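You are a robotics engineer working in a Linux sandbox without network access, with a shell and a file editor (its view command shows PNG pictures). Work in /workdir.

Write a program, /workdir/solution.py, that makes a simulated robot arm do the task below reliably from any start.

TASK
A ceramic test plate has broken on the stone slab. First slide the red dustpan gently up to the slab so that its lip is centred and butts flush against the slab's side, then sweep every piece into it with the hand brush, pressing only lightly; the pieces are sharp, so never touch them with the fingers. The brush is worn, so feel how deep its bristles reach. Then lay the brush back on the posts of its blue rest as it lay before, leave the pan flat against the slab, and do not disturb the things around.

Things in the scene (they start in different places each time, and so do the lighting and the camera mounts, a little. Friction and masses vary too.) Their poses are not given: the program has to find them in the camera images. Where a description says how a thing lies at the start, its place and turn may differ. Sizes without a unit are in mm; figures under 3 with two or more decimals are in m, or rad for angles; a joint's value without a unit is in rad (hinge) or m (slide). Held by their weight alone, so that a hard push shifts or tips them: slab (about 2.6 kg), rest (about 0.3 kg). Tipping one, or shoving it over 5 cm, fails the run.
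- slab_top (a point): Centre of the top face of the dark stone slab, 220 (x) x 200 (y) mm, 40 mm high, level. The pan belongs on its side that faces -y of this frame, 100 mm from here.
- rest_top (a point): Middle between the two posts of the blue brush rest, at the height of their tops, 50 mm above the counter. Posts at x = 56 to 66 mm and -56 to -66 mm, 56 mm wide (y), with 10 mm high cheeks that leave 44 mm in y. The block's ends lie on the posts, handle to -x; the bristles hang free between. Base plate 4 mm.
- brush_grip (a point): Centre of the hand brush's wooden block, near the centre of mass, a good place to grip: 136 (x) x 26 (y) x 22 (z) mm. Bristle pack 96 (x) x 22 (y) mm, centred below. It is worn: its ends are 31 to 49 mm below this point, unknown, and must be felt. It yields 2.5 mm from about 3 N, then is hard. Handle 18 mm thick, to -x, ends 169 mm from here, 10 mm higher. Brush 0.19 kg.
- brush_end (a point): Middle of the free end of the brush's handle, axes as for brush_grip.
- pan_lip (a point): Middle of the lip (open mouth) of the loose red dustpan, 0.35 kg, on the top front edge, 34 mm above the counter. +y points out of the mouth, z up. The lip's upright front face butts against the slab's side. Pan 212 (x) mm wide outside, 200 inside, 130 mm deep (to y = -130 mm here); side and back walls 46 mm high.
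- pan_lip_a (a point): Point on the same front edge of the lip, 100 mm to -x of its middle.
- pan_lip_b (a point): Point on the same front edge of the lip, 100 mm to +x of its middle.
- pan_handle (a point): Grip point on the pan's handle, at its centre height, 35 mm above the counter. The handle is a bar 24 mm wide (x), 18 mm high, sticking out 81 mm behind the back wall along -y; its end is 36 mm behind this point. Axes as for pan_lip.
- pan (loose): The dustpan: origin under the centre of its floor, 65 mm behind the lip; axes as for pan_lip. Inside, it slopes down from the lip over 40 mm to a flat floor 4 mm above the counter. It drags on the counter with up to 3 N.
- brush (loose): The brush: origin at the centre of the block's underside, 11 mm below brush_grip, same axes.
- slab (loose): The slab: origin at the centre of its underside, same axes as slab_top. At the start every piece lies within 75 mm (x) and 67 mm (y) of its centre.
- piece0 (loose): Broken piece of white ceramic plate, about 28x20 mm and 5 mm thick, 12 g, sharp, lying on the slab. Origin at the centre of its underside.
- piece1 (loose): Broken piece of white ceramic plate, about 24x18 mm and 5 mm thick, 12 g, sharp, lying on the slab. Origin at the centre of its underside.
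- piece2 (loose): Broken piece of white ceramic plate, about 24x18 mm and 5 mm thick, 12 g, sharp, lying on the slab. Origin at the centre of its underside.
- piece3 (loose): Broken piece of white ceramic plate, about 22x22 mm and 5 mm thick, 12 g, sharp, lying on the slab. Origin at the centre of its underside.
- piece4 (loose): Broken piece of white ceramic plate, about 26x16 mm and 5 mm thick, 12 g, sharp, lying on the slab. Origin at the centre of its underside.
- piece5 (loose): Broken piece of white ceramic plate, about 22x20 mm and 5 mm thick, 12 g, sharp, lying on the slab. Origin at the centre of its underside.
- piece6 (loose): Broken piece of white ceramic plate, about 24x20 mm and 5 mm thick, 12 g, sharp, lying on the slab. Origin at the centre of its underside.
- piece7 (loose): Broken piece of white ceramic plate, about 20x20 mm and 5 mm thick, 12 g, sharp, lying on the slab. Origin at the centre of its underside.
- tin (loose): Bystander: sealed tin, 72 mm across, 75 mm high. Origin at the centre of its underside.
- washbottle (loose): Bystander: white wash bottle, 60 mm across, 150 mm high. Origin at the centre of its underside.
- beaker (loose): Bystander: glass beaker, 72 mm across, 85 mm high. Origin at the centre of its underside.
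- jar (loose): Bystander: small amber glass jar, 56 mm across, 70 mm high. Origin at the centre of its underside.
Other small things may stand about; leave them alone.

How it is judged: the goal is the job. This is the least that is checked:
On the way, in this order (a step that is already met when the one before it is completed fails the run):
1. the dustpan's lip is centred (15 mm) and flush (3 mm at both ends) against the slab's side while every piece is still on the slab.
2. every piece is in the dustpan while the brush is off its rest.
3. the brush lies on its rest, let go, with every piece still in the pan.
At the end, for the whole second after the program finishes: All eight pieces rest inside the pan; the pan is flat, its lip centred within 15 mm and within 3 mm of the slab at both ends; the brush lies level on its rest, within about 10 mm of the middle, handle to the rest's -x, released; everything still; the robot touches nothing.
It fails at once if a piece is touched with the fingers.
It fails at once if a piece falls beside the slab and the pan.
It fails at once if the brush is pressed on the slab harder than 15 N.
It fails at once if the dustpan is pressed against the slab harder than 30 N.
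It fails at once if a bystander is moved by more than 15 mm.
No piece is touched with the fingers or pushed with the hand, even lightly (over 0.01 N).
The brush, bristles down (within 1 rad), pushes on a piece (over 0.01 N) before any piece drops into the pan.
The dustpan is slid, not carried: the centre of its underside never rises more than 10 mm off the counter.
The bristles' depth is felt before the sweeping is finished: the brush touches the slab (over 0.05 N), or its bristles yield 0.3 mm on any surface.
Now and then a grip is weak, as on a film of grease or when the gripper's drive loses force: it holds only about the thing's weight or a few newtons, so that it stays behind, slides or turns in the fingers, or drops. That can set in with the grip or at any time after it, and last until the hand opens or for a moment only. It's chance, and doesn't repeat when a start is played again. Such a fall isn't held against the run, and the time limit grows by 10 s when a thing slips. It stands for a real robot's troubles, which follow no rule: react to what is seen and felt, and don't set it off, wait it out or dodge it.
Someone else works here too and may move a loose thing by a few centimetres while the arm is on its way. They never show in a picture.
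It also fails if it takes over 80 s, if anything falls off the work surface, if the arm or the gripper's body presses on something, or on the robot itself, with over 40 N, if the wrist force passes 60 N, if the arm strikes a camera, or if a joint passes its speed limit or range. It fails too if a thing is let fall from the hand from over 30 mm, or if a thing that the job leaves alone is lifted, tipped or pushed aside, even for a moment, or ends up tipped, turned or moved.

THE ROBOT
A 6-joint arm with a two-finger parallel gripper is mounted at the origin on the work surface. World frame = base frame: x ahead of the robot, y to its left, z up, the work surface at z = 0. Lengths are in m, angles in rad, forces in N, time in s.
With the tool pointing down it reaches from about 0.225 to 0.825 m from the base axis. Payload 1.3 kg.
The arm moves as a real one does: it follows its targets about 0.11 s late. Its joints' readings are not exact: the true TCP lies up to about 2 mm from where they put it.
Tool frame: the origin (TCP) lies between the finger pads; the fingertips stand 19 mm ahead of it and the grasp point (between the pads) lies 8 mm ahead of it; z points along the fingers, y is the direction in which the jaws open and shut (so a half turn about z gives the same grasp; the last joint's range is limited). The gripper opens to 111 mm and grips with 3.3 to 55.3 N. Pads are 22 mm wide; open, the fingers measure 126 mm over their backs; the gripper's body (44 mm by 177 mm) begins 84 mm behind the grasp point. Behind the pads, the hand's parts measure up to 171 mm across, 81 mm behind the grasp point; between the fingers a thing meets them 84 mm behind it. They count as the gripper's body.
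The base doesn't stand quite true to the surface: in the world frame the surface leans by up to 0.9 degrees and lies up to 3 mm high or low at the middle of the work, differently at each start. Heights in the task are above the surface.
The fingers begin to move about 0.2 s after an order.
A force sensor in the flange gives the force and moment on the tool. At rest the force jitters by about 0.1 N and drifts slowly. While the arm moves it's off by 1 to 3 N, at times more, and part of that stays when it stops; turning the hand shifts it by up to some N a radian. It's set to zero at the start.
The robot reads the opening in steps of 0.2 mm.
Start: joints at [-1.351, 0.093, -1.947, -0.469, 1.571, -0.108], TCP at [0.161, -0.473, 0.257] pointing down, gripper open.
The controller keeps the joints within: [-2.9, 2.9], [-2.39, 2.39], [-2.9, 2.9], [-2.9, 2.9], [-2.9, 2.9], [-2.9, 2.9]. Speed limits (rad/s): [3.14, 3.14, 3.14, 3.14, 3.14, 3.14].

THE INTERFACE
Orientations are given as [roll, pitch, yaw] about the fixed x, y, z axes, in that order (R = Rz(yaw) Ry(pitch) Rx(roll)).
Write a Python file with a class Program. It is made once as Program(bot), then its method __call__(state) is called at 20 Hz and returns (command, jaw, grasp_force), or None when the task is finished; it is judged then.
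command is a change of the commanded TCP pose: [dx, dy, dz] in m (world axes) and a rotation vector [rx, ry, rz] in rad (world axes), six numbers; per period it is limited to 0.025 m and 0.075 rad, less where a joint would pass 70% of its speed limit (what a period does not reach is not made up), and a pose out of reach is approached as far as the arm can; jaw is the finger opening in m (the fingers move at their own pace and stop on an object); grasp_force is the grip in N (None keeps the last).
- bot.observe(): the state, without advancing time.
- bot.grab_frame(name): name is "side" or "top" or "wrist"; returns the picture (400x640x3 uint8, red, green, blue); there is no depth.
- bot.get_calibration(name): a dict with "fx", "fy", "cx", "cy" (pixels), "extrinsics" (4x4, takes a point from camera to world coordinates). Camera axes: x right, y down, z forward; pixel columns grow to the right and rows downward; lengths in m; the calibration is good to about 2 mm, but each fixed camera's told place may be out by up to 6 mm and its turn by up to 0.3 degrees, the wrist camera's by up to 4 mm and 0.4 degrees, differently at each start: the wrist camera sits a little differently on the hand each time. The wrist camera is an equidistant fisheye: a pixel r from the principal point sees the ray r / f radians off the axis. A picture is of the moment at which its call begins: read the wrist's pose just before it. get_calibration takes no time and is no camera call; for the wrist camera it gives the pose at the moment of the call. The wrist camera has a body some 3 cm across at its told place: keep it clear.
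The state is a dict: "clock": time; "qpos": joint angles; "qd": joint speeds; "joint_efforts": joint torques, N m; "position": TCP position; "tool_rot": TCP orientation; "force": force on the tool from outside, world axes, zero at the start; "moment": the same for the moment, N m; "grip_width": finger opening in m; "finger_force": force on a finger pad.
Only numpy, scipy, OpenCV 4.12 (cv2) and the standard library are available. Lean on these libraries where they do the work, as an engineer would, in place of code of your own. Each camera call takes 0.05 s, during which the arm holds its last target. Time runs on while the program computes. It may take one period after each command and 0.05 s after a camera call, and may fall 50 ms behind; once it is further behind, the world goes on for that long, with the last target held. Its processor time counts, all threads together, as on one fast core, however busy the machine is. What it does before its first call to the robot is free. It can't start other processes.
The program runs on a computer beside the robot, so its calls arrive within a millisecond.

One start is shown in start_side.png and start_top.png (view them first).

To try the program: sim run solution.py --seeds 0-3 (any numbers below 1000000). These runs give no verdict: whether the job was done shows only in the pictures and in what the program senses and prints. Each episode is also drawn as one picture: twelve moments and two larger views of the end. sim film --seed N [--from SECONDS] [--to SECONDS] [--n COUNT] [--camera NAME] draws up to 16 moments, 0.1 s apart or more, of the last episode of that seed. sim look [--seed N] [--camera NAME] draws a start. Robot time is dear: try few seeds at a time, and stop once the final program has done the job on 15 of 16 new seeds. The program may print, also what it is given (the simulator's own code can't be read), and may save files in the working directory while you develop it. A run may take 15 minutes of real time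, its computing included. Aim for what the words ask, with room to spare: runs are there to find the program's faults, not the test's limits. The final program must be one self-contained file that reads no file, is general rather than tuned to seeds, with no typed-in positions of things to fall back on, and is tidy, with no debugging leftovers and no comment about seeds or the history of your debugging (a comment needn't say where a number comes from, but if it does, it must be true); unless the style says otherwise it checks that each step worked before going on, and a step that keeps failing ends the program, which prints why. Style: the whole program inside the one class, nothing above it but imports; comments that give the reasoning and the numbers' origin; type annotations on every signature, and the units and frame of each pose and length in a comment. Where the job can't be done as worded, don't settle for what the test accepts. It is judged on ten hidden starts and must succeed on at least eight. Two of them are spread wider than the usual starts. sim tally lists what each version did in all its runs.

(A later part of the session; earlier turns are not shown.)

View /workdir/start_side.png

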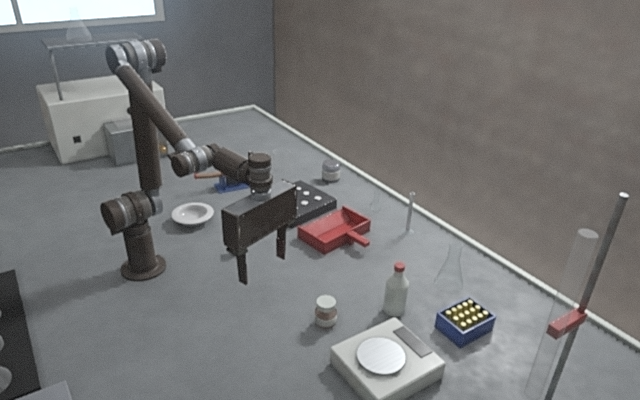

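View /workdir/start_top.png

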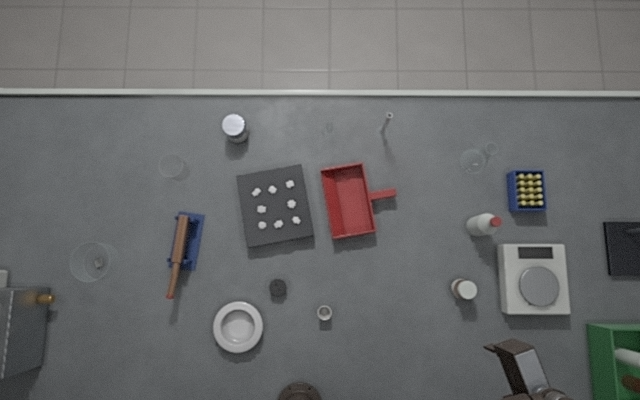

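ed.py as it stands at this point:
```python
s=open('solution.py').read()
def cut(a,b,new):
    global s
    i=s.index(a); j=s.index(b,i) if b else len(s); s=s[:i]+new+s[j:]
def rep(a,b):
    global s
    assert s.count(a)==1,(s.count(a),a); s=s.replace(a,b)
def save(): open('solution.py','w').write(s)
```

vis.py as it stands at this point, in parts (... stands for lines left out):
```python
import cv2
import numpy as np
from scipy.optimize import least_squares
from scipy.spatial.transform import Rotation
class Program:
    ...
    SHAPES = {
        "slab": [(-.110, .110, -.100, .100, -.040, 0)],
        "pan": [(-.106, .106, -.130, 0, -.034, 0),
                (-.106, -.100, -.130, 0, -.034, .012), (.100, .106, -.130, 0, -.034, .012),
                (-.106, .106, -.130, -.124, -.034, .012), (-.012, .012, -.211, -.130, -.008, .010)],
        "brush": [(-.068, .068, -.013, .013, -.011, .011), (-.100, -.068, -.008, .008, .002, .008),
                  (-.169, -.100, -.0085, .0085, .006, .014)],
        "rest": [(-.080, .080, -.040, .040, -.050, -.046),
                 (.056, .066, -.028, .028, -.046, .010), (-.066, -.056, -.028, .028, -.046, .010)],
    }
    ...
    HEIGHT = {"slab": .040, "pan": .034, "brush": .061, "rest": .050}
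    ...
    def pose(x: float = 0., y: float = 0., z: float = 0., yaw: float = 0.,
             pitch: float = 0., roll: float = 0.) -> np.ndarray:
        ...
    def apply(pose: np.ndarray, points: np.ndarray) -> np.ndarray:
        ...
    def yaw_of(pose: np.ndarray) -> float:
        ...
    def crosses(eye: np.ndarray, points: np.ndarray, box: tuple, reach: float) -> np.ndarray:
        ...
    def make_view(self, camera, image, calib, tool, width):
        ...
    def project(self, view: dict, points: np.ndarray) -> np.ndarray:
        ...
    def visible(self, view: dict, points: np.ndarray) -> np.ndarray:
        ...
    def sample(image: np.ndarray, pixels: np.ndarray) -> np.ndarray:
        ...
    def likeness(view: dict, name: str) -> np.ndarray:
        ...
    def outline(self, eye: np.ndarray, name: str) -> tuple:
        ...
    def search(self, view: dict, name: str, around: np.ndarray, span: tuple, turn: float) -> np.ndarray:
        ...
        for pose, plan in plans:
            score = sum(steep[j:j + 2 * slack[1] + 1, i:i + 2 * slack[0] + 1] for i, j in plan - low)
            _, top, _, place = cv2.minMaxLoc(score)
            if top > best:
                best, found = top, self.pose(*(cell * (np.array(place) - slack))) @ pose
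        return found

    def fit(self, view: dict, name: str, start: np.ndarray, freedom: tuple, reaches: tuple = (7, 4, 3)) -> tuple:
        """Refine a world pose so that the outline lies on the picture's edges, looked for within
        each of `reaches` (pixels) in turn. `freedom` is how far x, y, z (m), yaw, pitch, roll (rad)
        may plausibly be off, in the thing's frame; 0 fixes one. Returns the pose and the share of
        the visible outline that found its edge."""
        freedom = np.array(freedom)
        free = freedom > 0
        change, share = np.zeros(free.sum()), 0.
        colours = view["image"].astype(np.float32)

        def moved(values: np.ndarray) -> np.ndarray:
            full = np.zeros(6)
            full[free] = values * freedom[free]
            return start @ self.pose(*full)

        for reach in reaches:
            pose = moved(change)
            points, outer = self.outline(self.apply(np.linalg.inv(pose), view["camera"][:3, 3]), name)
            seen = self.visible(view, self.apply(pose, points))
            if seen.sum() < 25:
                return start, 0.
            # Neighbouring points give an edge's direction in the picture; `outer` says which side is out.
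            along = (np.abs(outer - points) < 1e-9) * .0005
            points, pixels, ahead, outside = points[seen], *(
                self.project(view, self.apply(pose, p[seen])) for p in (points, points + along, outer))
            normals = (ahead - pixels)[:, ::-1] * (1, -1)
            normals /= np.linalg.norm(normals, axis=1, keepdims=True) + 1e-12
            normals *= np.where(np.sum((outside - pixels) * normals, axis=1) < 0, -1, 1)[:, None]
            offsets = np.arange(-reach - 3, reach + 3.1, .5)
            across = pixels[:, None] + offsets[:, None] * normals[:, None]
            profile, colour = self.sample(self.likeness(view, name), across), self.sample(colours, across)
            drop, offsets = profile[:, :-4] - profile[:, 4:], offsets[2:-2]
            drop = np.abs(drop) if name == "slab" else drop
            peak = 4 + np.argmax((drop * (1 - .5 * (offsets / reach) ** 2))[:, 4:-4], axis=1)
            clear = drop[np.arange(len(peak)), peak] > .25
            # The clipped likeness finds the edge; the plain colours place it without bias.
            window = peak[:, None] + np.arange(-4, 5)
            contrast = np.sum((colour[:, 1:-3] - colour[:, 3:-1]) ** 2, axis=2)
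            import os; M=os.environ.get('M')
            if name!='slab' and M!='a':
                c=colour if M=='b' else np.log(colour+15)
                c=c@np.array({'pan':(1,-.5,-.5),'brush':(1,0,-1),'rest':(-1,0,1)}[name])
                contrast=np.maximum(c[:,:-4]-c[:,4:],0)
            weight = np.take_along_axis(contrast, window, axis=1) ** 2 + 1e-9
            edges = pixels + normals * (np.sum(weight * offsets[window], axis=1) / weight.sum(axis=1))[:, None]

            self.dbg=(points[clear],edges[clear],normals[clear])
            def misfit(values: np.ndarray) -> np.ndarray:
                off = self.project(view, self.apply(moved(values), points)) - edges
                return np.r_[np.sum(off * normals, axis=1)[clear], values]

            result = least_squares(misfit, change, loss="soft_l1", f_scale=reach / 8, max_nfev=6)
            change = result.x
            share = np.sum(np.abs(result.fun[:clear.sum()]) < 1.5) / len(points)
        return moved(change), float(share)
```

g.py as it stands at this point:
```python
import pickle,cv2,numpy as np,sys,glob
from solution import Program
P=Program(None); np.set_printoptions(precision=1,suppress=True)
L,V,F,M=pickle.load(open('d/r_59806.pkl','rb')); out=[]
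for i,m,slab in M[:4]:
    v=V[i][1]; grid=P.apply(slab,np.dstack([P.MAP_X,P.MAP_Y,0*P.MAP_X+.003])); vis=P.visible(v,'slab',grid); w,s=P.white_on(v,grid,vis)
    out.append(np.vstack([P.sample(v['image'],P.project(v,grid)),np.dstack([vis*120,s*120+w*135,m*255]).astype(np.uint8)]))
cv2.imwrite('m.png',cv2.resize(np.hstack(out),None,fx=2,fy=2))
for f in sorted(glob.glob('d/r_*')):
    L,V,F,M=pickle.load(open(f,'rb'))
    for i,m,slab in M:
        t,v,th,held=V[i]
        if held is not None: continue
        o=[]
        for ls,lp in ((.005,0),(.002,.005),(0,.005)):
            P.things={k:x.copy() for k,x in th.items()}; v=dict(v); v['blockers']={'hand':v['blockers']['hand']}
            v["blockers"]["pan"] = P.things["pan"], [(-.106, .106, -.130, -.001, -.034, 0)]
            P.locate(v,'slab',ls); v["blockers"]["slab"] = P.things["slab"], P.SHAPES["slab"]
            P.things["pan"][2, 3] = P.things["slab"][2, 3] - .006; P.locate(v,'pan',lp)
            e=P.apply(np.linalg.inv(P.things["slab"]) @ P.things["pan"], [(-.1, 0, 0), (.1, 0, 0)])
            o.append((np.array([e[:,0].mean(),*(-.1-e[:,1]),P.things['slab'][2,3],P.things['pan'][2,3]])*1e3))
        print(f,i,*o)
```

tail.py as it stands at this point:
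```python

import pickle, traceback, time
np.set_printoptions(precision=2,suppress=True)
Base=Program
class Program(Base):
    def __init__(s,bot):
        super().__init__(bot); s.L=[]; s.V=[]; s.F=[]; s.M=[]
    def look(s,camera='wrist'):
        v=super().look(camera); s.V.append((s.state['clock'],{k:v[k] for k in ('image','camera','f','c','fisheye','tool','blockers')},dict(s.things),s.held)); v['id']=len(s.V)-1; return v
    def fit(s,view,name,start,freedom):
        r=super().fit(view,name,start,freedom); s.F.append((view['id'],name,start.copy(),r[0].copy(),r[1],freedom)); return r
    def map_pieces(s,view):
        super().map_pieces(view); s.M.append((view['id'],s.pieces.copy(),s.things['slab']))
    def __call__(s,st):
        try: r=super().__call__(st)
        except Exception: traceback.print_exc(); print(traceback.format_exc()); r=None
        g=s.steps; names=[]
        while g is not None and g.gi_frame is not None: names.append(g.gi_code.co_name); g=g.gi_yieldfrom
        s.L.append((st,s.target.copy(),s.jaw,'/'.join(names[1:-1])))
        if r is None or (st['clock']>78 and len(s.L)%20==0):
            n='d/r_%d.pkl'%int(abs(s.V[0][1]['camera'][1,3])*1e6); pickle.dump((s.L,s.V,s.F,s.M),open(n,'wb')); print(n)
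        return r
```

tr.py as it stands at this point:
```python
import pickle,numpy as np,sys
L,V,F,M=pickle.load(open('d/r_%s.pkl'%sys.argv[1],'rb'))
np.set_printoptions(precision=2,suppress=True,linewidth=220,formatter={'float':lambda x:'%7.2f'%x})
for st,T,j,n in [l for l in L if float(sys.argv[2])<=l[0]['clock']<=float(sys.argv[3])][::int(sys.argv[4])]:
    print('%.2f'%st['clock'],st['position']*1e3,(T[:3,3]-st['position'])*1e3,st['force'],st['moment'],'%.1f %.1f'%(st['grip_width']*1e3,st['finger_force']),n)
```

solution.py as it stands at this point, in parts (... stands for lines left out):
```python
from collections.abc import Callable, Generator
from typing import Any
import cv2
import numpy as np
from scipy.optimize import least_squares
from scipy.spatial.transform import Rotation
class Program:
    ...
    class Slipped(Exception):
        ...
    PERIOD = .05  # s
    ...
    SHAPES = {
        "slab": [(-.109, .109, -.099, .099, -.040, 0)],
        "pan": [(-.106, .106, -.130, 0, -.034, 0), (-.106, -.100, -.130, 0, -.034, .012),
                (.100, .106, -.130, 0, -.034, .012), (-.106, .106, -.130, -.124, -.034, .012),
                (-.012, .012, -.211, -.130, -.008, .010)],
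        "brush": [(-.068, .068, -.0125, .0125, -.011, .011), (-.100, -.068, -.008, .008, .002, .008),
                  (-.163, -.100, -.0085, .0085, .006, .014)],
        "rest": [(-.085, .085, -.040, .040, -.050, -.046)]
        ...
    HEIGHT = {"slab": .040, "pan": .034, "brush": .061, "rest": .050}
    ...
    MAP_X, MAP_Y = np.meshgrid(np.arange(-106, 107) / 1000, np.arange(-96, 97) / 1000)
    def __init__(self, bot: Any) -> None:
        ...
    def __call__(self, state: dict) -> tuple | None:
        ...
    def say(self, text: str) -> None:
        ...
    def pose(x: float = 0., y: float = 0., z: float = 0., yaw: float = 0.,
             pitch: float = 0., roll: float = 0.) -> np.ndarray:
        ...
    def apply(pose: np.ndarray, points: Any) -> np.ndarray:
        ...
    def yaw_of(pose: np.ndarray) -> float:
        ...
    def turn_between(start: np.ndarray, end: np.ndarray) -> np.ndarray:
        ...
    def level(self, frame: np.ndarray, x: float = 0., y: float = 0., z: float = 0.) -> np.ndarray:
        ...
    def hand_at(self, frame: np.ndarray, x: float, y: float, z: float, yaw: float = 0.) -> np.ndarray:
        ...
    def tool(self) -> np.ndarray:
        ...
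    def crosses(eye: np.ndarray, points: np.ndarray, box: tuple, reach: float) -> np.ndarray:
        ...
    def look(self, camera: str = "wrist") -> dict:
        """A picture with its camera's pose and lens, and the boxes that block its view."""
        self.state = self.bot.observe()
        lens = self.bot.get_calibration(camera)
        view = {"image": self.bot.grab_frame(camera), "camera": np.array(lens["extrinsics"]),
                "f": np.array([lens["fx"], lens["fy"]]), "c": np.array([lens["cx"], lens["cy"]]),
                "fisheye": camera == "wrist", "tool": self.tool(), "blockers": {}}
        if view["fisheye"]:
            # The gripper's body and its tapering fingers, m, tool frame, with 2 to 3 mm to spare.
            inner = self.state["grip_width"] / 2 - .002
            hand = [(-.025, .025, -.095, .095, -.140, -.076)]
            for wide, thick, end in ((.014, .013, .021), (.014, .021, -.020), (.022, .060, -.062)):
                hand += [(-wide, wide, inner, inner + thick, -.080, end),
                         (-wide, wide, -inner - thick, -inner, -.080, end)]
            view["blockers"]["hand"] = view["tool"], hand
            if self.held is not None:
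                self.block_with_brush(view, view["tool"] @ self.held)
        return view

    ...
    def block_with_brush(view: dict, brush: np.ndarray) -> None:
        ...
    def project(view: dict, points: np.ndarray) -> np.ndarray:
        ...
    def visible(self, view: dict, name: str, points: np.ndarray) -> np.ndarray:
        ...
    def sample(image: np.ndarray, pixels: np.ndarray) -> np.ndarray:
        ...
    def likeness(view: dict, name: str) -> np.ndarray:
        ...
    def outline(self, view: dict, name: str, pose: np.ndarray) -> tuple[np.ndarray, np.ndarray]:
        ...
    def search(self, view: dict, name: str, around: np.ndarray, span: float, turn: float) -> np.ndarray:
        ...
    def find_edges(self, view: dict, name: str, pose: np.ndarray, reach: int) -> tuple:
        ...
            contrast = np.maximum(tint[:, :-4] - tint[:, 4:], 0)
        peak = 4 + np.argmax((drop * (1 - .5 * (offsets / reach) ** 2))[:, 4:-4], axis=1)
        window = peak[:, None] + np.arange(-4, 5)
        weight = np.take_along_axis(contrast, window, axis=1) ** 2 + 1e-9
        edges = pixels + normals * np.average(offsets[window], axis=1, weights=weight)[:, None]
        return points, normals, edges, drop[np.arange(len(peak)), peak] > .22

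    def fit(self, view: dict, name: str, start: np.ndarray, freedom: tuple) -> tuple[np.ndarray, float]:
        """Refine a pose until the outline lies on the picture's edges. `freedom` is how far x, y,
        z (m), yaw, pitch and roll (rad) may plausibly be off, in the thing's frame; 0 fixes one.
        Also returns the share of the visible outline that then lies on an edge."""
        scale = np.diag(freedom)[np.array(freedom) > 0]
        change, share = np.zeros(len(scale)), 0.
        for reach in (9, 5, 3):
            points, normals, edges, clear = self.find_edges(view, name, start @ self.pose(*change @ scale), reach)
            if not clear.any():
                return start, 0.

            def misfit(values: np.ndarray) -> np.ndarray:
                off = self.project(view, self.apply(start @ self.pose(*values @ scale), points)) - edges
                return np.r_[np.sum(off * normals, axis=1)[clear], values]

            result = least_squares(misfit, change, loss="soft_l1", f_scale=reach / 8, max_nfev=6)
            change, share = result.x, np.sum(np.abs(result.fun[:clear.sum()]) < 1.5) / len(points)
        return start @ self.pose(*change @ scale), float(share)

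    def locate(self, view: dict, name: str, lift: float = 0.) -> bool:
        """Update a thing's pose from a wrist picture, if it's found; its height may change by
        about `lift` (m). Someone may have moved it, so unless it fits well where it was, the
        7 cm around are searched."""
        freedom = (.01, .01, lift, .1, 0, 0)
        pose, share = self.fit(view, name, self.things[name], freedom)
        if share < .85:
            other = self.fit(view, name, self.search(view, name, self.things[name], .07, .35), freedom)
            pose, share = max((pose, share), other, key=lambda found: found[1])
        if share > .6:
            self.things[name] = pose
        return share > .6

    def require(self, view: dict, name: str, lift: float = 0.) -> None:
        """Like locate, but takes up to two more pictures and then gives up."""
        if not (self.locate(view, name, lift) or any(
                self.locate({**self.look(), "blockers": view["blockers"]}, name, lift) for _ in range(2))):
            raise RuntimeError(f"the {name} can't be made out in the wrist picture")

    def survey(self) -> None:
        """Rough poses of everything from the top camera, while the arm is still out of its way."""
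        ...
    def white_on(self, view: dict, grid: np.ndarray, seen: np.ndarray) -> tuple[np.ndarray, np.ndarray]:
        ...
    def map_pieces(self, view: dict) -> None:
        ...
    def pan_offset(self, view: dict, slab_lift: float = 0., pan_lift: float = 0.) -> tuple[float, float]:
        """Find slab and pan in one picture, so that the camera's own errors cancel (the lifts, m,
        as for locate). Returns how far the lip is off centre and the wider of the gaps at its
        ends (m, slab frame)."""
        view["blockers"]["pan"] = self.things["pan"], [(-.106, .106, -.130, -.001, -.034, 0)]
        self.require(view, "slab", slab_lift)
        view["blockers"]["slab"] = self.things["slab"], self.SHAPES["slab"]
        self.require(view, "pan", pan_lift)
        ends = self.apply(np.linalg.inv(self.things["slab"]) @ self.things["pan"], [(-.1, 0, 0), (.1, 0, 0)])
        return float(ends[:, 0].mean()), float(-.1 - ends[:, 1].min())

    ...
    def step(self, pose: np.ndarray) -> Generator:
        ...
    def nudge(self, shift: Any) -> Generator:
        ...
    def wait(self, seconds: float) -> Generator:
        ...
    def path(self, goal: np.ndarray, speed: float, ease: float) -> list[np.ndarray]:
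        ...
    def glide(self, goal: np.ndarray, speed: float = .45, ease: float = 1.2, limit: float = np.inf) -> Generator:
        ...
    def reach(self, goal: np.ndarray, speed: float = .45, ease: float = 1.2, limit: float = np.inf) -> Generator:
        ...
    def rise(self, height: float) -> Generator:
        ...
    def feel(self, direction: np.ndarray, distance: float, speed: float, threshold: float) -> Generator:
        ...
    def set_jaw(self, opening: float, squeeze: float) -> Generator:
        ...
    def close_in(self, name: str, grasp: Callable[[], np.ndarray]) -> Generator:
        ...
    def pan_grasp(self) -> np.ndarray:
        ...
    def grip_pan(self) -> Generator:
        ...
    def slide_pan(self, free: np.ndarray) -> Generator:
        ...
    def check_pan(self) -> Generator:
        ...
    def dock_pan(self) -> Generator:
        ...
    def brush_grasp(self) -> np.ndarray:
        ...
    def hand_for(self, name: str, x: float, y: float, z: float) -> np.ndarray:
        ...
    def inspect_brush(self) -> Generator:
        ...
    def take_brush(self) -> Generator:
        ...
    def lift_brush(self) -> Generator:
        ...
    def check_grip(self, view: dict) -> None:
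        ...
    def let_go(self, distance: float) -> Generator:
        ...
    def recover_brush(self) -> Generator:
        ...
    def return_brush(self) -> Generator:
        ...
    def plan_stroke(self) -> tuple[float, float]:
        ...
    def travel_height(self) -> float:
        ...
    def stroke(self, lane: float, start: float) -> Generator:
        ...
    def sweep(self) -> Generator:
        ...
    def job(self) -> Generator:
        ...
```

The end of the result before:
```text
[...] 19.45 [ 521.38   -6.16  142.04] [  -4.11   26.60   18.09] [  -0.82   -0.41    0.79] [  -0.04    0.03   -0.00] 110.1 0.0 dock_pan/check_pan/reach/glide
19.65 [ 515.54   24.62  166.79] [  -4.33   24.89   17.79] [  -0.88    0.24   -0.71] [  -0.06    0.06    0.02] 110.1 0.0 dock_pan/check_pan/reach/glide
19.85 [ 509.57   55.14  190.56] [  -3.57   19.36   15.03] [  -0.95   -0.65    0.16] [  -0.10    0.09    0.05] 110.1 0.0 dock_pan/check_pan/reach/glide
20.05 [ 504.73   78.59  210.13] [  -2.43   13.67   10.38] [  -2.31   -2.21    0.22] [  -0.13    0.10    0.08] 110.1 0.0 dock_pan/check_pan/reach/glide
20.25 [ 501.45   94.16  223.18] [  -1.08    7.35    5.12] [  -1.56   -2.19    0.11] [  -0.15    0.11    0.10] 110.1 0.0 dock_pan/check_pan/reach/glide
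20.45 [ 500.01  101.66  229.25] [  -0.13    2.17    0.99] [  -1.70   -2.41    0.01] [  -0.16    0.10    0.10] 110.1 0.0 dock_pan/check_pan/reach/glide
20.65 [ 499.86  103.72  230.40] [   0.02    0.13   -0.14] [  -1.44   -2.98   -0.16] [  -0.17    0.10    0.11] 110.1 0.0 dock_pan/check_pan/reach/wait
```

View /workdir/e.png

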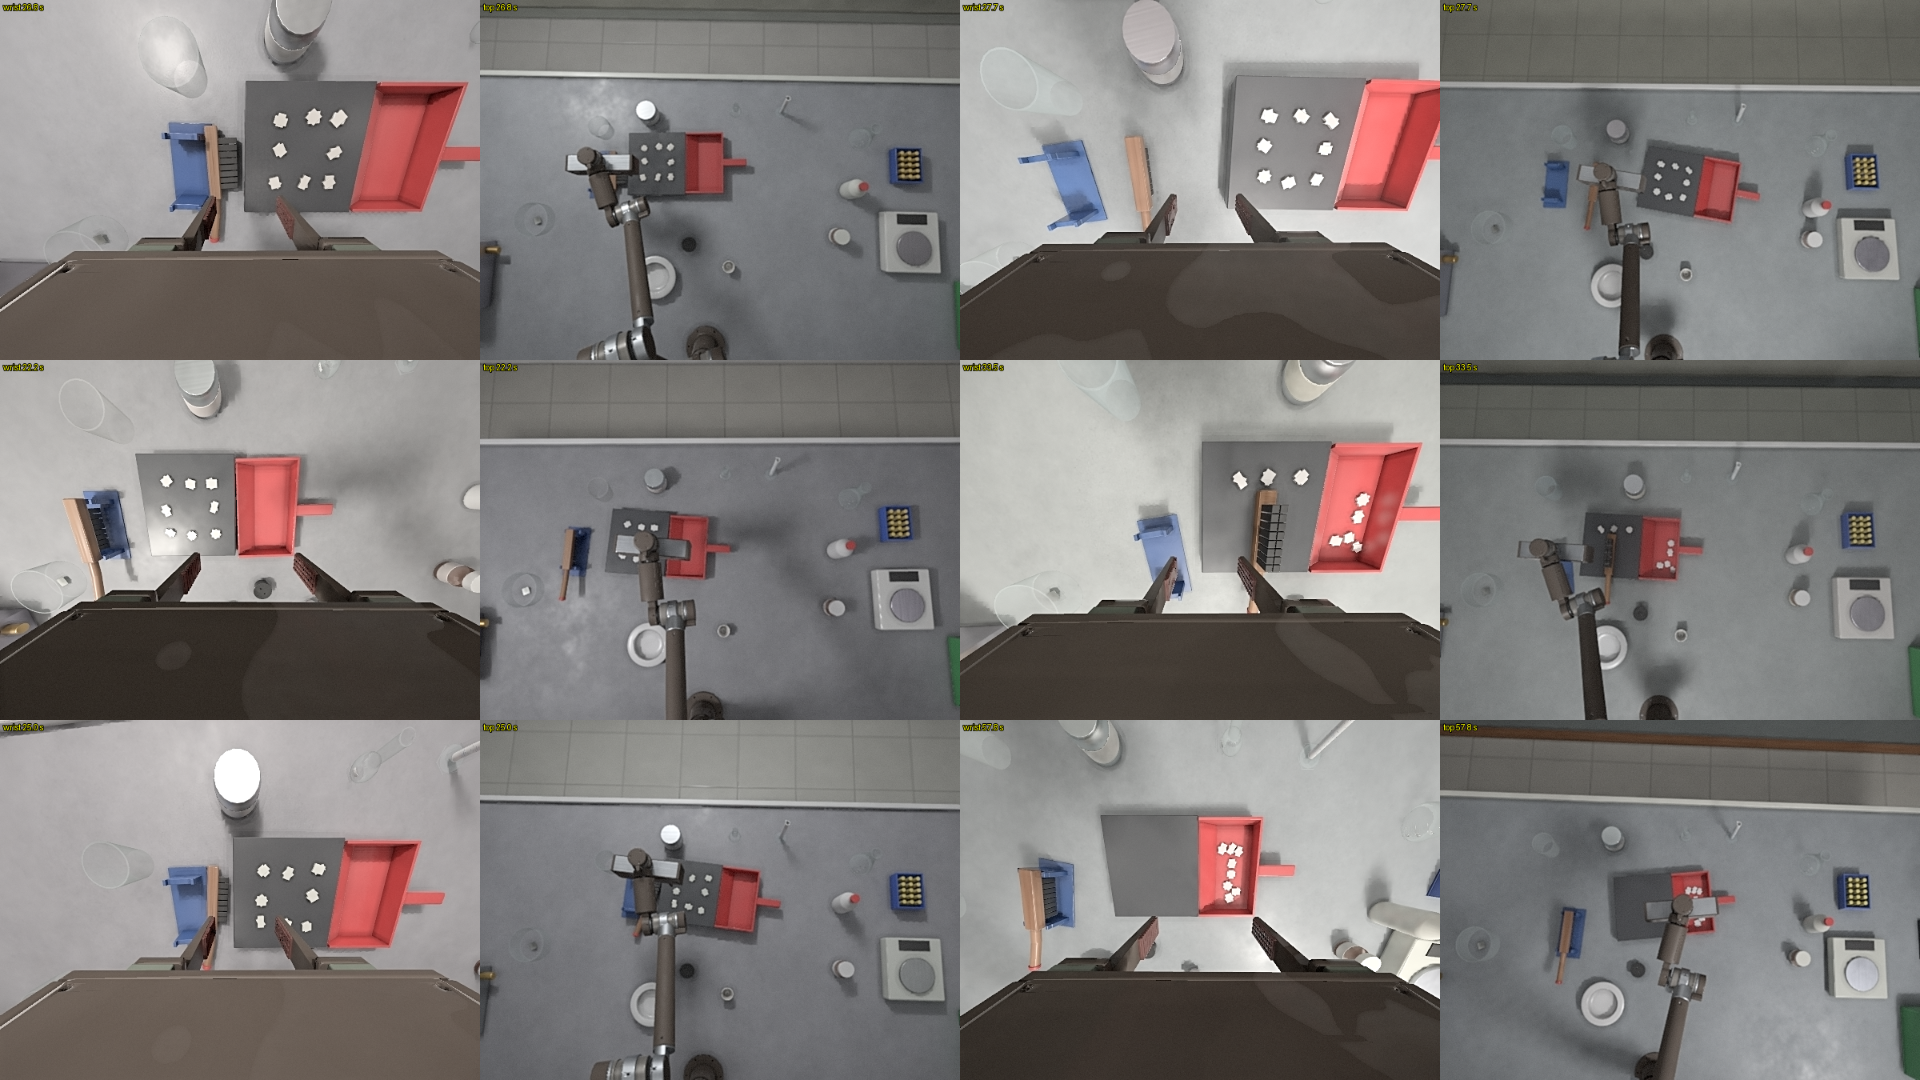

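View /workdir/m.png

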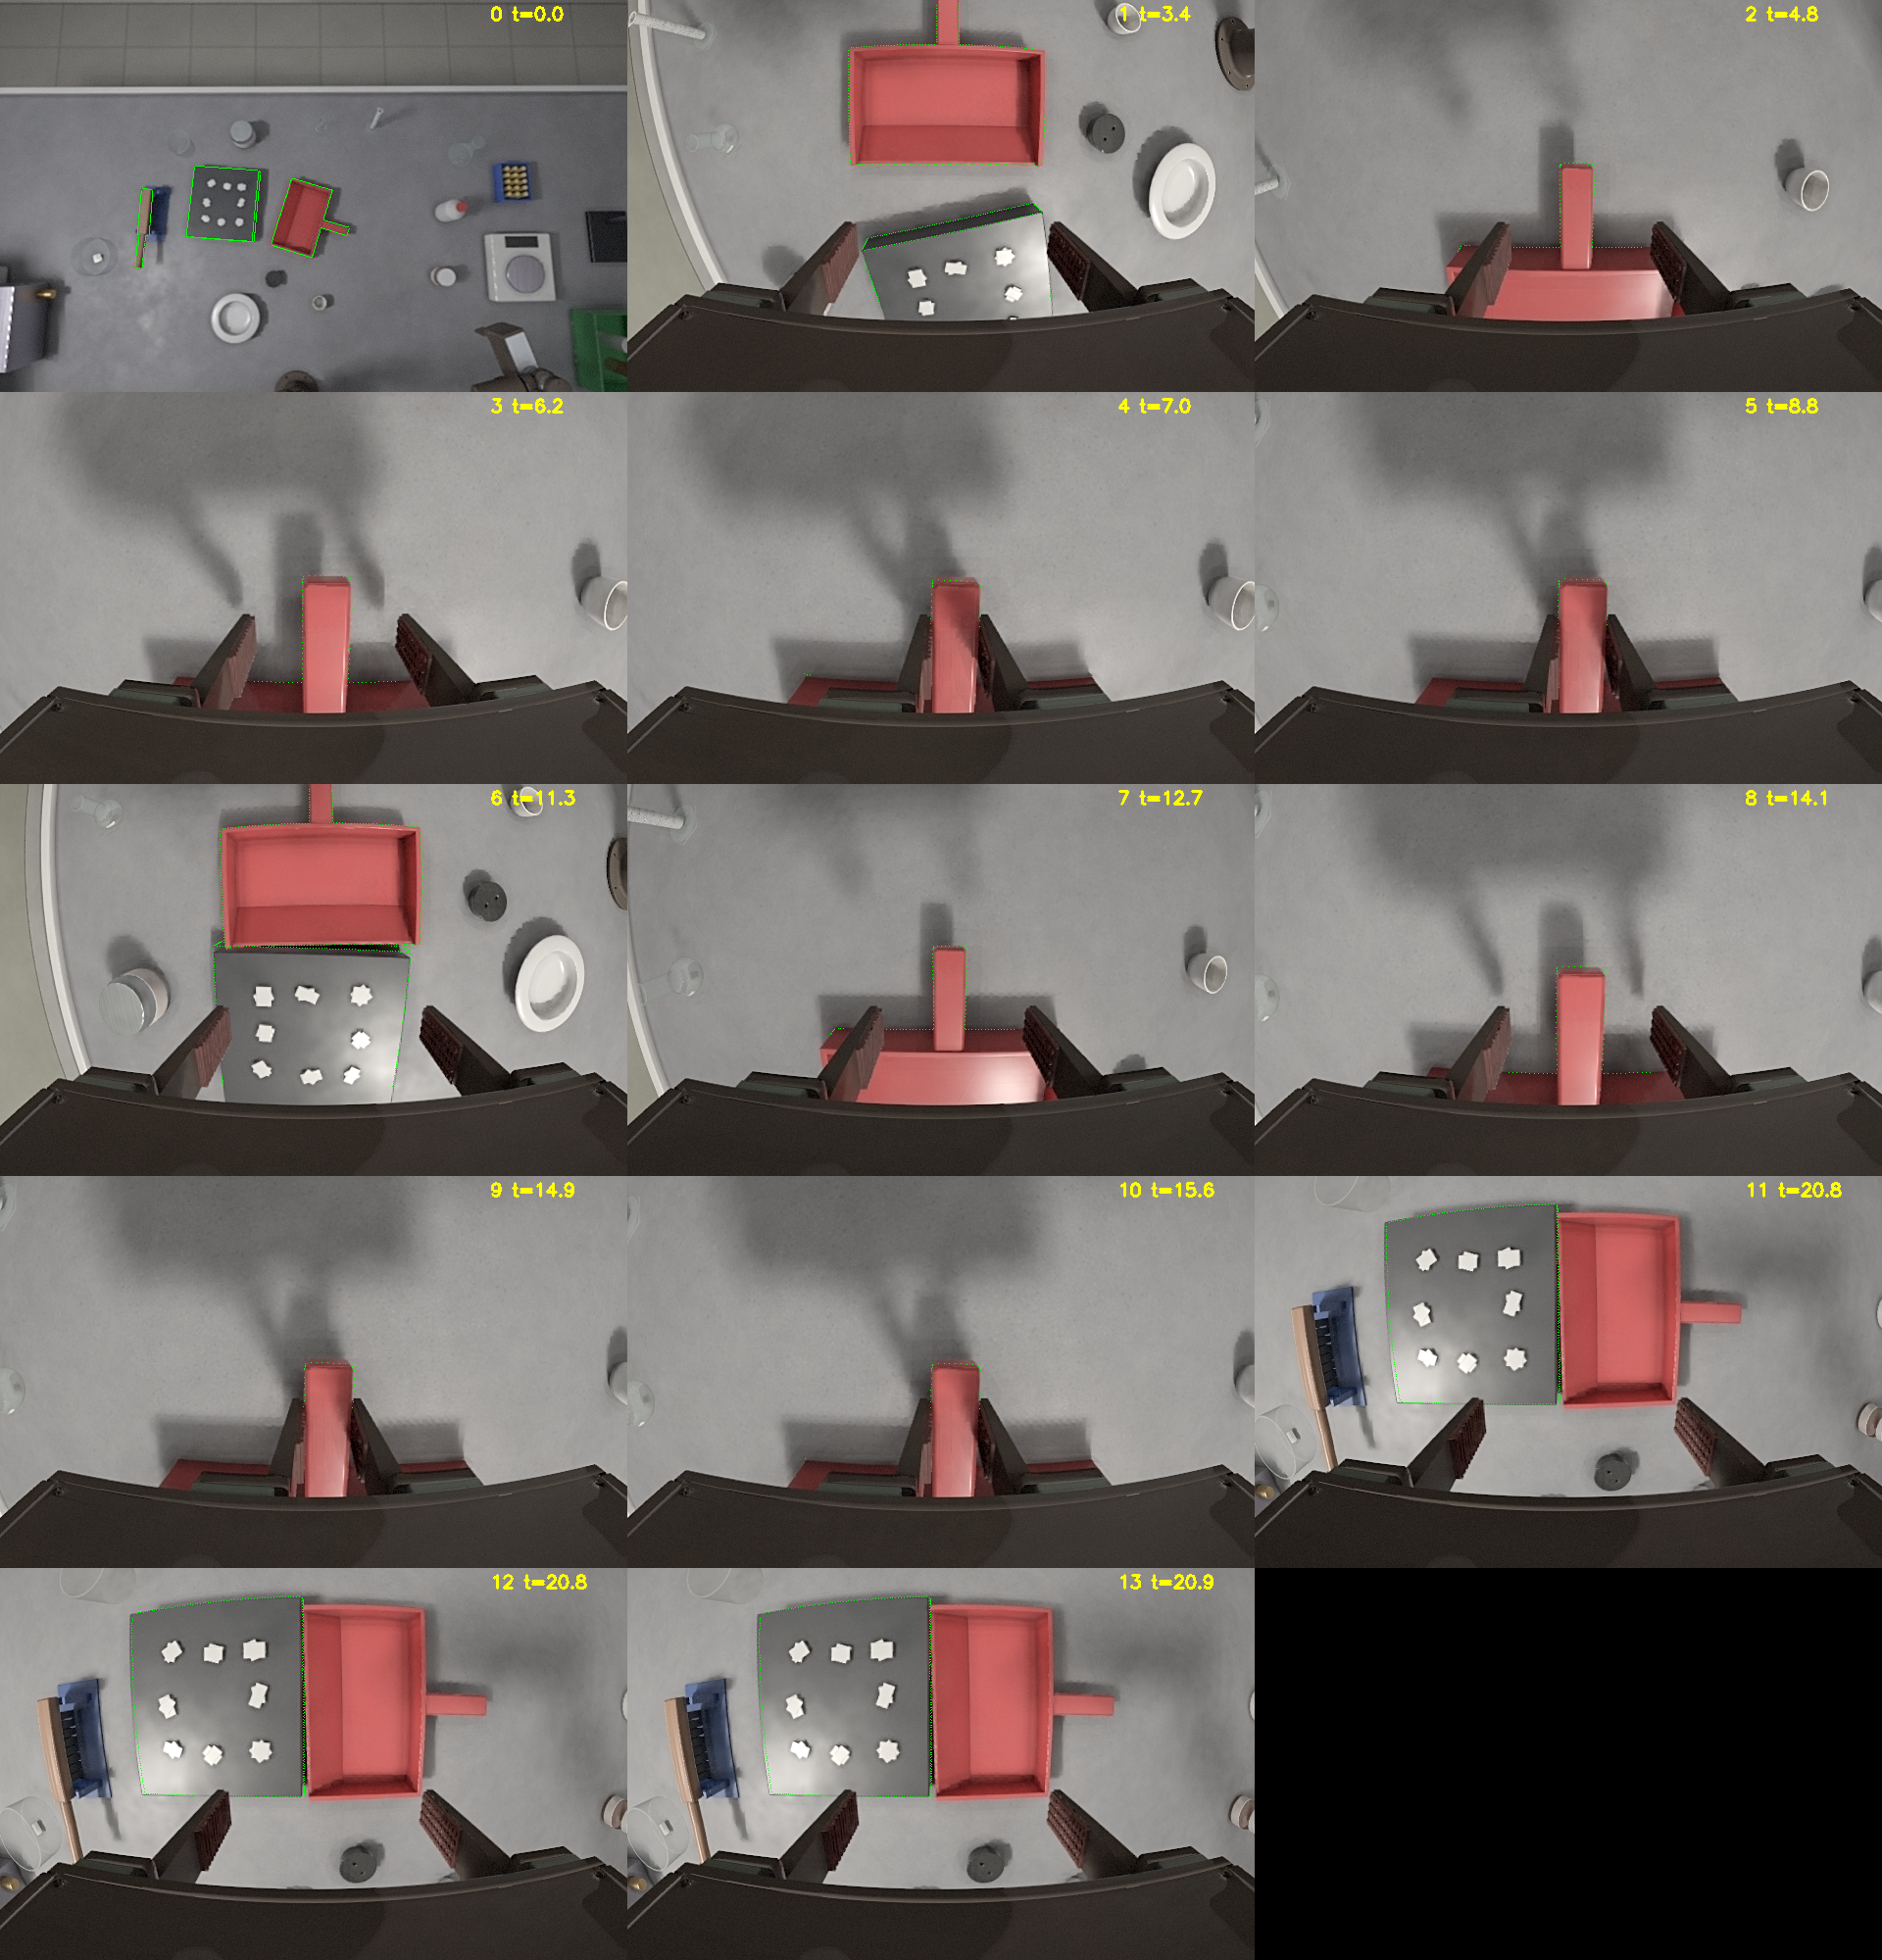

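```bash
cd /workdir; python3 - <<'E'
from ed import *
rep("(.022, .060, -.062)","(.019, .060, -.065)")
rep('''    def fit(self, view: dict, name: str, start: np.ndarray, freedom: tuple) -> tuple[np.ndarray, float]:
        """Refine a pose until the outline lies on the picture's edges. `freedom` is how far x, y,
        z (m), yaw, pitch and roll (rad) may plausibly be off, in the thing's frame; 0 fixes one.
        Also returns the share of the visible outline that then lies on an edge."""''','''    def fit(self, view: dict, name: str, start: np.ndarray, freedom: tuple,
            reaches: tuple = (9, 5, 3)) -> tuple[np.ndarray, float]:
        """Refine a pose until the outline lies on the picture's edges, sought within each of
        `reaches` (pixels) in turn. `freedom` is how far x, y, z (m), yaw, pitch and roll (rad) may
        plausibly be off, in the thing's frame; 0 fixes one. Also returns the share of the visible
        outline that then lies on an edge."""''')
rep("for reach in (9, 5, 3):","for reach in reaches:")
cut('    def locate(','    def require','''    def locate(self, view: dict, name: str, lift: float = 0.) -> bool:
        """Update a thing's pose from a wrist picture, if it's found; its height may change by
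        about `lift` (m). The nearest edges are tried first, as a shadow's or a neighbour's may be
        stronger. Someone may have moved the thing, so the last resort is to search 7 cm around."""
        freedom, last = (.01, .01, lift, .1, 0, 0), self.things[name]
        fits = [self.fit(view, name, last, freedom, (4, 3, 3))]
        if fits[0][1] < .93:
            fits.append(self.fit(view, name, last, freedom))
        if max(share for _, share in fits) < .85:
            fits.append(self.fit(view, name, self.search(view, name, last, .07, .35), freedom, (5, 4, 3)))
        pose, share = max(fits, key=lambda found: found[1])
        if share > .6:
            self.things[name] = pose
        return share > .6

''')
rep("[(-.106, .106, -.130, -.001, -.034, 0)]","[(-.115, .115, -.130, .015, -.035, .002)]")
rep('''        view["blockers"]["pan"] =''','''        # The pan hides or shades the foot of the slab's side once it is near; the slab hides the lip.
        view["blockers"]["pan"] =''')
save()
t=open('tail.py').read()
t=t.replace("def fit(s,view,name,start,freedom):","def fit(s,view,name,start,freedom,*a):").replace("fit(view,name,start,freedom);","fit(view,name,start,freedom,*a);")
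open('tail.py','w').write(t)
E
cat > g.py <<'E'
import pickle,cv2,numpy as np,sys,glob
from solution import Program
P=Program(None); np.set_printoptions(precision=1,suppress=True); fit=P.fit; sh=[]
def ff(*a): r=fit(*a); sh.append((a[1][0],round(r[1],2))); return r
P.fit=ff
for f in sorted(glob.glob('d/r_*')):
    L,V,F,M=pickle.load(open(f,'rb'))
    for i in sorted({x[0] for x in F if x[1]=='slab' and x[0]>0}):
        t,v,th,held=V[i]; sh.clear()
        P.things={k:x.copy() for k,x in th.items()}; v=dict(v); v['blockers']={k:b for k,b in v['blockers'].items() if k in('hand','brush')}; P.look=lambda:dict(v)
        try: P.pan_offset(v,.005*(i==1),.005*(held is None))
        except RuntimeError as e: print(e)
        e=P.apply(np.linalg.inv(P.things["slab"]) @ P.things["pan"], [(-.1, 0, 0), (.1, 0, 0)])
        print(f,i,held is not None,np.array([e[:,0].mean(),*(-.1-e[:,1])])*1e3,P.things['slab'][:3,3]*1e3,sh)
print()
ims=[]
for f in ('55532','59806','68599','74244','40746'):
    L,V,F,M=pickle.load(open('d/r_%s.pkl'%f,'rb'))
    i=len(V)-1 if f!='40746' else [k for k in range(len(V)) if V[k][0]>38][0]; t,v,th,_=V[i]; v=dict(v); b=th['brush']; res=[]
    for roll in (0,np.pi/2,-np.pi/2):
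        for h in ((.04,.08) if roll==0 else (.013,.053)):
            s=P.search(v,'brush',P.pose(*b[:2,3],h,P.yaw_of(b),0,roll),.15,.5); p,sc=fit(v,'brush',s,(.015,.015,.015,.1,.1,0)); res.append((sc,p))
            print(f,round(roll,1),h,p[:3,3]*1e3,round(P.yaw_of(p),2),round(p[2,0],2),round(sc,2))
    p=max(res,key=lambda r:r[0])[1]; im=v['image'][...,::-1].copy()
    for u in P.project(v,P.apply(p,P.outline(v,'brush',p)[0])): cv2.circle(im,(int(u[0]+.5),int(u[1]+.5)),0,(0,255,0),-1)
    ims.append(im)
ims.append(0*im); cv2.imwrite('m.png',np.vstack([np.hstack(ims[:3]),np.hstack(ims[3:])]))
E
python3 g.py
```

View /workdir/m.png

```text
d/r_40746.pkl 1 False [26.6 68.4 80.3] [547.4  54.3  41. ] [('s', 0.92), ('s', 0.92), ('p', 1.0)]
d/r_40746.pkl 6 False [-0.7 -0.2 -1.6] [544.6  52.   41.3] [('s', 0.98), ('p', 1.0)]
d/r_40746.pkl 11 True [-0.8  3.5  3.2] [543.5  53.2  41.3] [('s', 0.94), ('p', 1.0)]
d/r_40746.pkl 13 True [-0.6  3.1  3.6] [543.5  52.7  41.3] [('s', 0.95), ('p', 1.0)]
d/r_40746.pkl 15 True [-0.7  3.6  3.9] [543.6  53.3  41.3] [('s', 0.93), ('p', 1.0)]
d/r_40746.pkl 21 True [-0.8  3.9  3.9] [543.6  53.3  41.3] [('s', 0.94), ('p', 1.0)]
d/r_40746.pkl 25 False [-1.1 -0.2 -1.5] [544.6  51.9  41.3] [('s', 0.97), ('p', 1.0)]
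d/r_47024.pkl 1 False [20.3 40.5 84.1] [535.3 186.6  41.4] [('s', 1.0), ('p', 0.51), ('p', 1.0)]
d/r_47024.pkl 6 False [-3.1  1.1 -0.1] [531.7 183.4  41.4] [('s', 1.0), ('p', 1.0)]
d/r_47024.pkl 11 True [-2.5  2.7  0.6] [531.8 182.7  40.8] [('s', 0.94), ('p', 1.0)]
d/r_47024.pkl 13 True [-3.9  0.9  0.1] [532.4 182.2  38.6] [('s', 0.95), ('p', 1.0)]
d/r_47024.pkl 15 True [-4.   0.9 -0.6] [532.4 182.7  39.3] [('s', 0.99), ('p', 1.0)]
d/r_47024.pkl 19 False [-3.3  0.4  0.1] [532.2 183.5  39.6] [('s', 0.95), ('p', 1.0)]
d/r_49715.pkl 1 False [-6.6 70.3 77.6] [546.6 215.8  38.6] [('s', 0.96), ('p', 0.99)]
d/r_49715.pkl 7 False [-1.4  0.3 -0.6] [541.4 215.4  39.1] [('s', 0.93), ('p', 1.0)]
d/r_49715.pkl 12 True [-2.3  5.6  7.3] [543.2 214.1  40.1] [('s', 0.94), ('p', 0.99)]
d/r_49715.pkl 14 True [-2.4  5.3  5.9] [542.4 215.   41.8] [('s', 1.0), ('p', 0.95)]
d/r_49715.pkl 16 True [-2.2  4.7  5.5] [542.5 214.9  41.6] [('s', 1.0), ('p', 0.82), ('p', 0.98)]
d/r_49715.pkl 19 False [-1.3 -0.7 -0.6] [541.6 214.4  41.6] [('s', 0.91), ('s', 0.9), ('p', 0.27), ('p', 0.3), ('p', 0.99)]
d/r_55083.pkl 1 False [-11.9  54.1  98.3] [560.4 216.4  40.3] [('s', 1.0), ('p', 1.0)]
d/r_55083.pkl 6 False [-11.7  13.8   4.2] [560.6 215.8  40.3] [('s', 1.0), ('p', 0.97)]
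d/r_55083.pkl 11 False [-6.5  4.8 -1.3] [564.5 215.6  40.3] [('s', 0.62), ('s', 0.67), ('s', 0.68), ('p', 0.99)]
d/r_55083.pkl 12 False [-6.4  4.9 -1.3] [564.5 215.5  40.3] [('s', 0.66), ('s', 0.66), ('s', 0.69), ('p', 0.99)]
d/r_55083.pkl 13 False [-6.5  4.7 -1.4] [564.5 215.4  40.3] [('s', 0.66), ('s', 0.66), ('s', 0.67), ('p', 0.98)]
d/r_55532.pkl 1 False [-14.1  55.6  91. ] [607.2 186.7  41.7] [('s', 0.98), ('p', 1.0)]
d/r_55532.pkl 6 False [ 0.7 -0.7 -0.1] [606.5 187.2  41.7] [('s', 1.0), ('p', 0.99)]
d/r_59806.pkl 1 False [17.3 59.4 91. ] [576.6 -11.2  40.9] [('s', 1.0), ('p', 1.0)]
d/r_59806.pkl 6 False [ 0.8 -0.9 -1.2] [576.5 -11.5  41. ] [('s', 0.99), ('p', 1.0)]
d/r_68599.pkl 1 False [35.1 56.6 72.5] [558.3 170.8  46.5] [('s', 1.0), ('p', 1.0)]
d/r_68599.pkl 6 False [-1.1  0.7 -1.3] [557.7 169.   46.5] [('s', 0.94), ('p', 1.0)]
d/r_68599.pkl 11 True [-0.7  3.7  2.8] [558.3 169.6  46.5] [('s', 0.93), ('s', 0.93), ('p', 1.0)]
d/r_71013.pkl 1 False [12.2 65.4 41.8] [587.3 181.7  45.5] [('s', 0.99), ('p', 0.97)]
d/r_71013.pkl 6 False [ 2.3  0.1 -0.3] [583.9 180.4  45.4] [('s', 0.95), ('p', 0.98)]
d/r_71013.pkl 11 True [ 2.2 -0.2 -2.4] [585.3 180.7  47.8] [('s', 0.78), ('s', 0.78), ('s', 0.78), ('p', 0.97)]
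d/r_71013.pkl 13 True [ 1.  -1.1 -1.6] [585.9 179.3  44.5] [('s', 0.99), ('p', 1.0)]
d/r_71013.pkl 15 True [ 0.3 -2.  -2.1] [586.2 179.3  43.9] [('s', 1.0), ('p', 1.0)]
d/r_71013.pkl 17 True [ 1.1 -0.9 -1.5] [585.8 179.4  44.4] [('s', 0.99), ('p', 1.0)]
d/r_71013.pkl 19 True [ 0.6 -1.8 -1.6] [586.  179.   43.9] [('s', 0.99), ('p', 1.0)]
d/r_71013.pkl 21 True [ 0.8 -1.5 -1.6] [586.1 179.2  44.1] [('s', 0.98), ('p', 1.0)]
d/r_71013.pkl 26 False [ 2.2  1.  -0.3] [584.4 180.8  44.1] [('s', 0.93), ('p', 0.98)]
d/r_74244.pkl 1 False [-22.8  71.5  39.5] [597.2  67.9  43.9] [('s', 0.95), ('p', 1.0)]
d/r_74244.pkl 6 False [-1.5 -1.3 -1.4] [595.6  66.7  43.9] [('s', 0.98), ('p', 0.98)]
d/r_74244.pkl 11 True [-0.8  1.5  1. ] [597.3  68.4  43.9] [('s', 0.99), ('p', 1.0)]

55532 0 0.04 [585.  356.6 -52. ] 0.08 -0.07 0.81
55532 0 0.08 [576.3 339.9  61.1] 0.06 -0.0 0.58
55532 1.6 0.013 [572.4 352.9 -32.2] -0.03 0.36 0.73
55532 1.6 0.053 [581.8 348.4 -11.4] 0.09 -0.1 0.68
55532 -1.6 0.013 [599.  351.6 -21.6] 0.16 -0.33 0.43
55532 -1.6 0.053 [743.9 327.  162.2] 0.12 0.03 0.26
59806 0 0.04 [570.3 257.4  23.7] -0.07 -0.06 1.0
59806 0 0.08 [570.3 257.4  23.6] -0.07 -0.07 1.0
59806 1.6 0.013 [570.  253.5  32.8] -0.13 0.07 0.98
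59806 1.6 0.053 [673.1 232.   36.1] -0.43 0.27 0.1
59806 -1.6 0.013 [569.3 252.3  35.6] -0.1 -0.01 0.93
59806 -1.6 0.053 [675.8 244.8  59.5] 0.42 -0.59 0.12
68599 0 0.04 [527.5 167.1  53.9] -0.08 -0.1 0.7
68599 0 0.08 [527.4 167.9  56.1] -0.09 -0.12 0.7
68599 1.6 0.013 [640.6 157.9  18.2] -0.12 0.02 0.32
68599 1.6 0.053 [643.5 174.3  59.2] -0.04 0.21 0.4
68599 -1.6 0.013 [613.6 147.8   3.8] -0.02 0.0 0.27
68599 -1.6 0.053 [641.4 163.1  51.9] 0.04 0.19 0.41
74244 0 0.04 [600.8 225.2 -56.9] -0.18 0.05 1.0
74244 0 0.08 [736.4 173.8 107. ] -0.19 0.23 0.4
74244 1.6 0.013 [668.6 203.9  -6.3] -0.25 0.32 0.39
74244 1.6 0.053 [656.  207.4 -10.3] -0.31 0.62 0.43
74244 -1.6 0.013 [642.2 211.8 -21.7] -0.2 0.13 0.5
74244 -1.6 0.053 [601.2 220.4 -29.9] -0.22 0.27 0.85
40746 0 0.04 [489.9 207.4  40.2] -0.01 -0.03 0.88
40746 0 0.08 [489.8 207.6  40.6] -0.01 -0.03 0.87
40746 1.6 0.013 [496.6 192.5  15.8] -0.14 0.03 0.29
40746 1.6 0.053 [490.6 203.2  41.9] -0.15 -0.14 0.28
40746 -1.6 0.013 [474.5 192.9   8.9] 0.03 0.05 0.54
40746 -1.6 0.053 [491.3 203.1  33.3] 0.1 0.14 0.61
```

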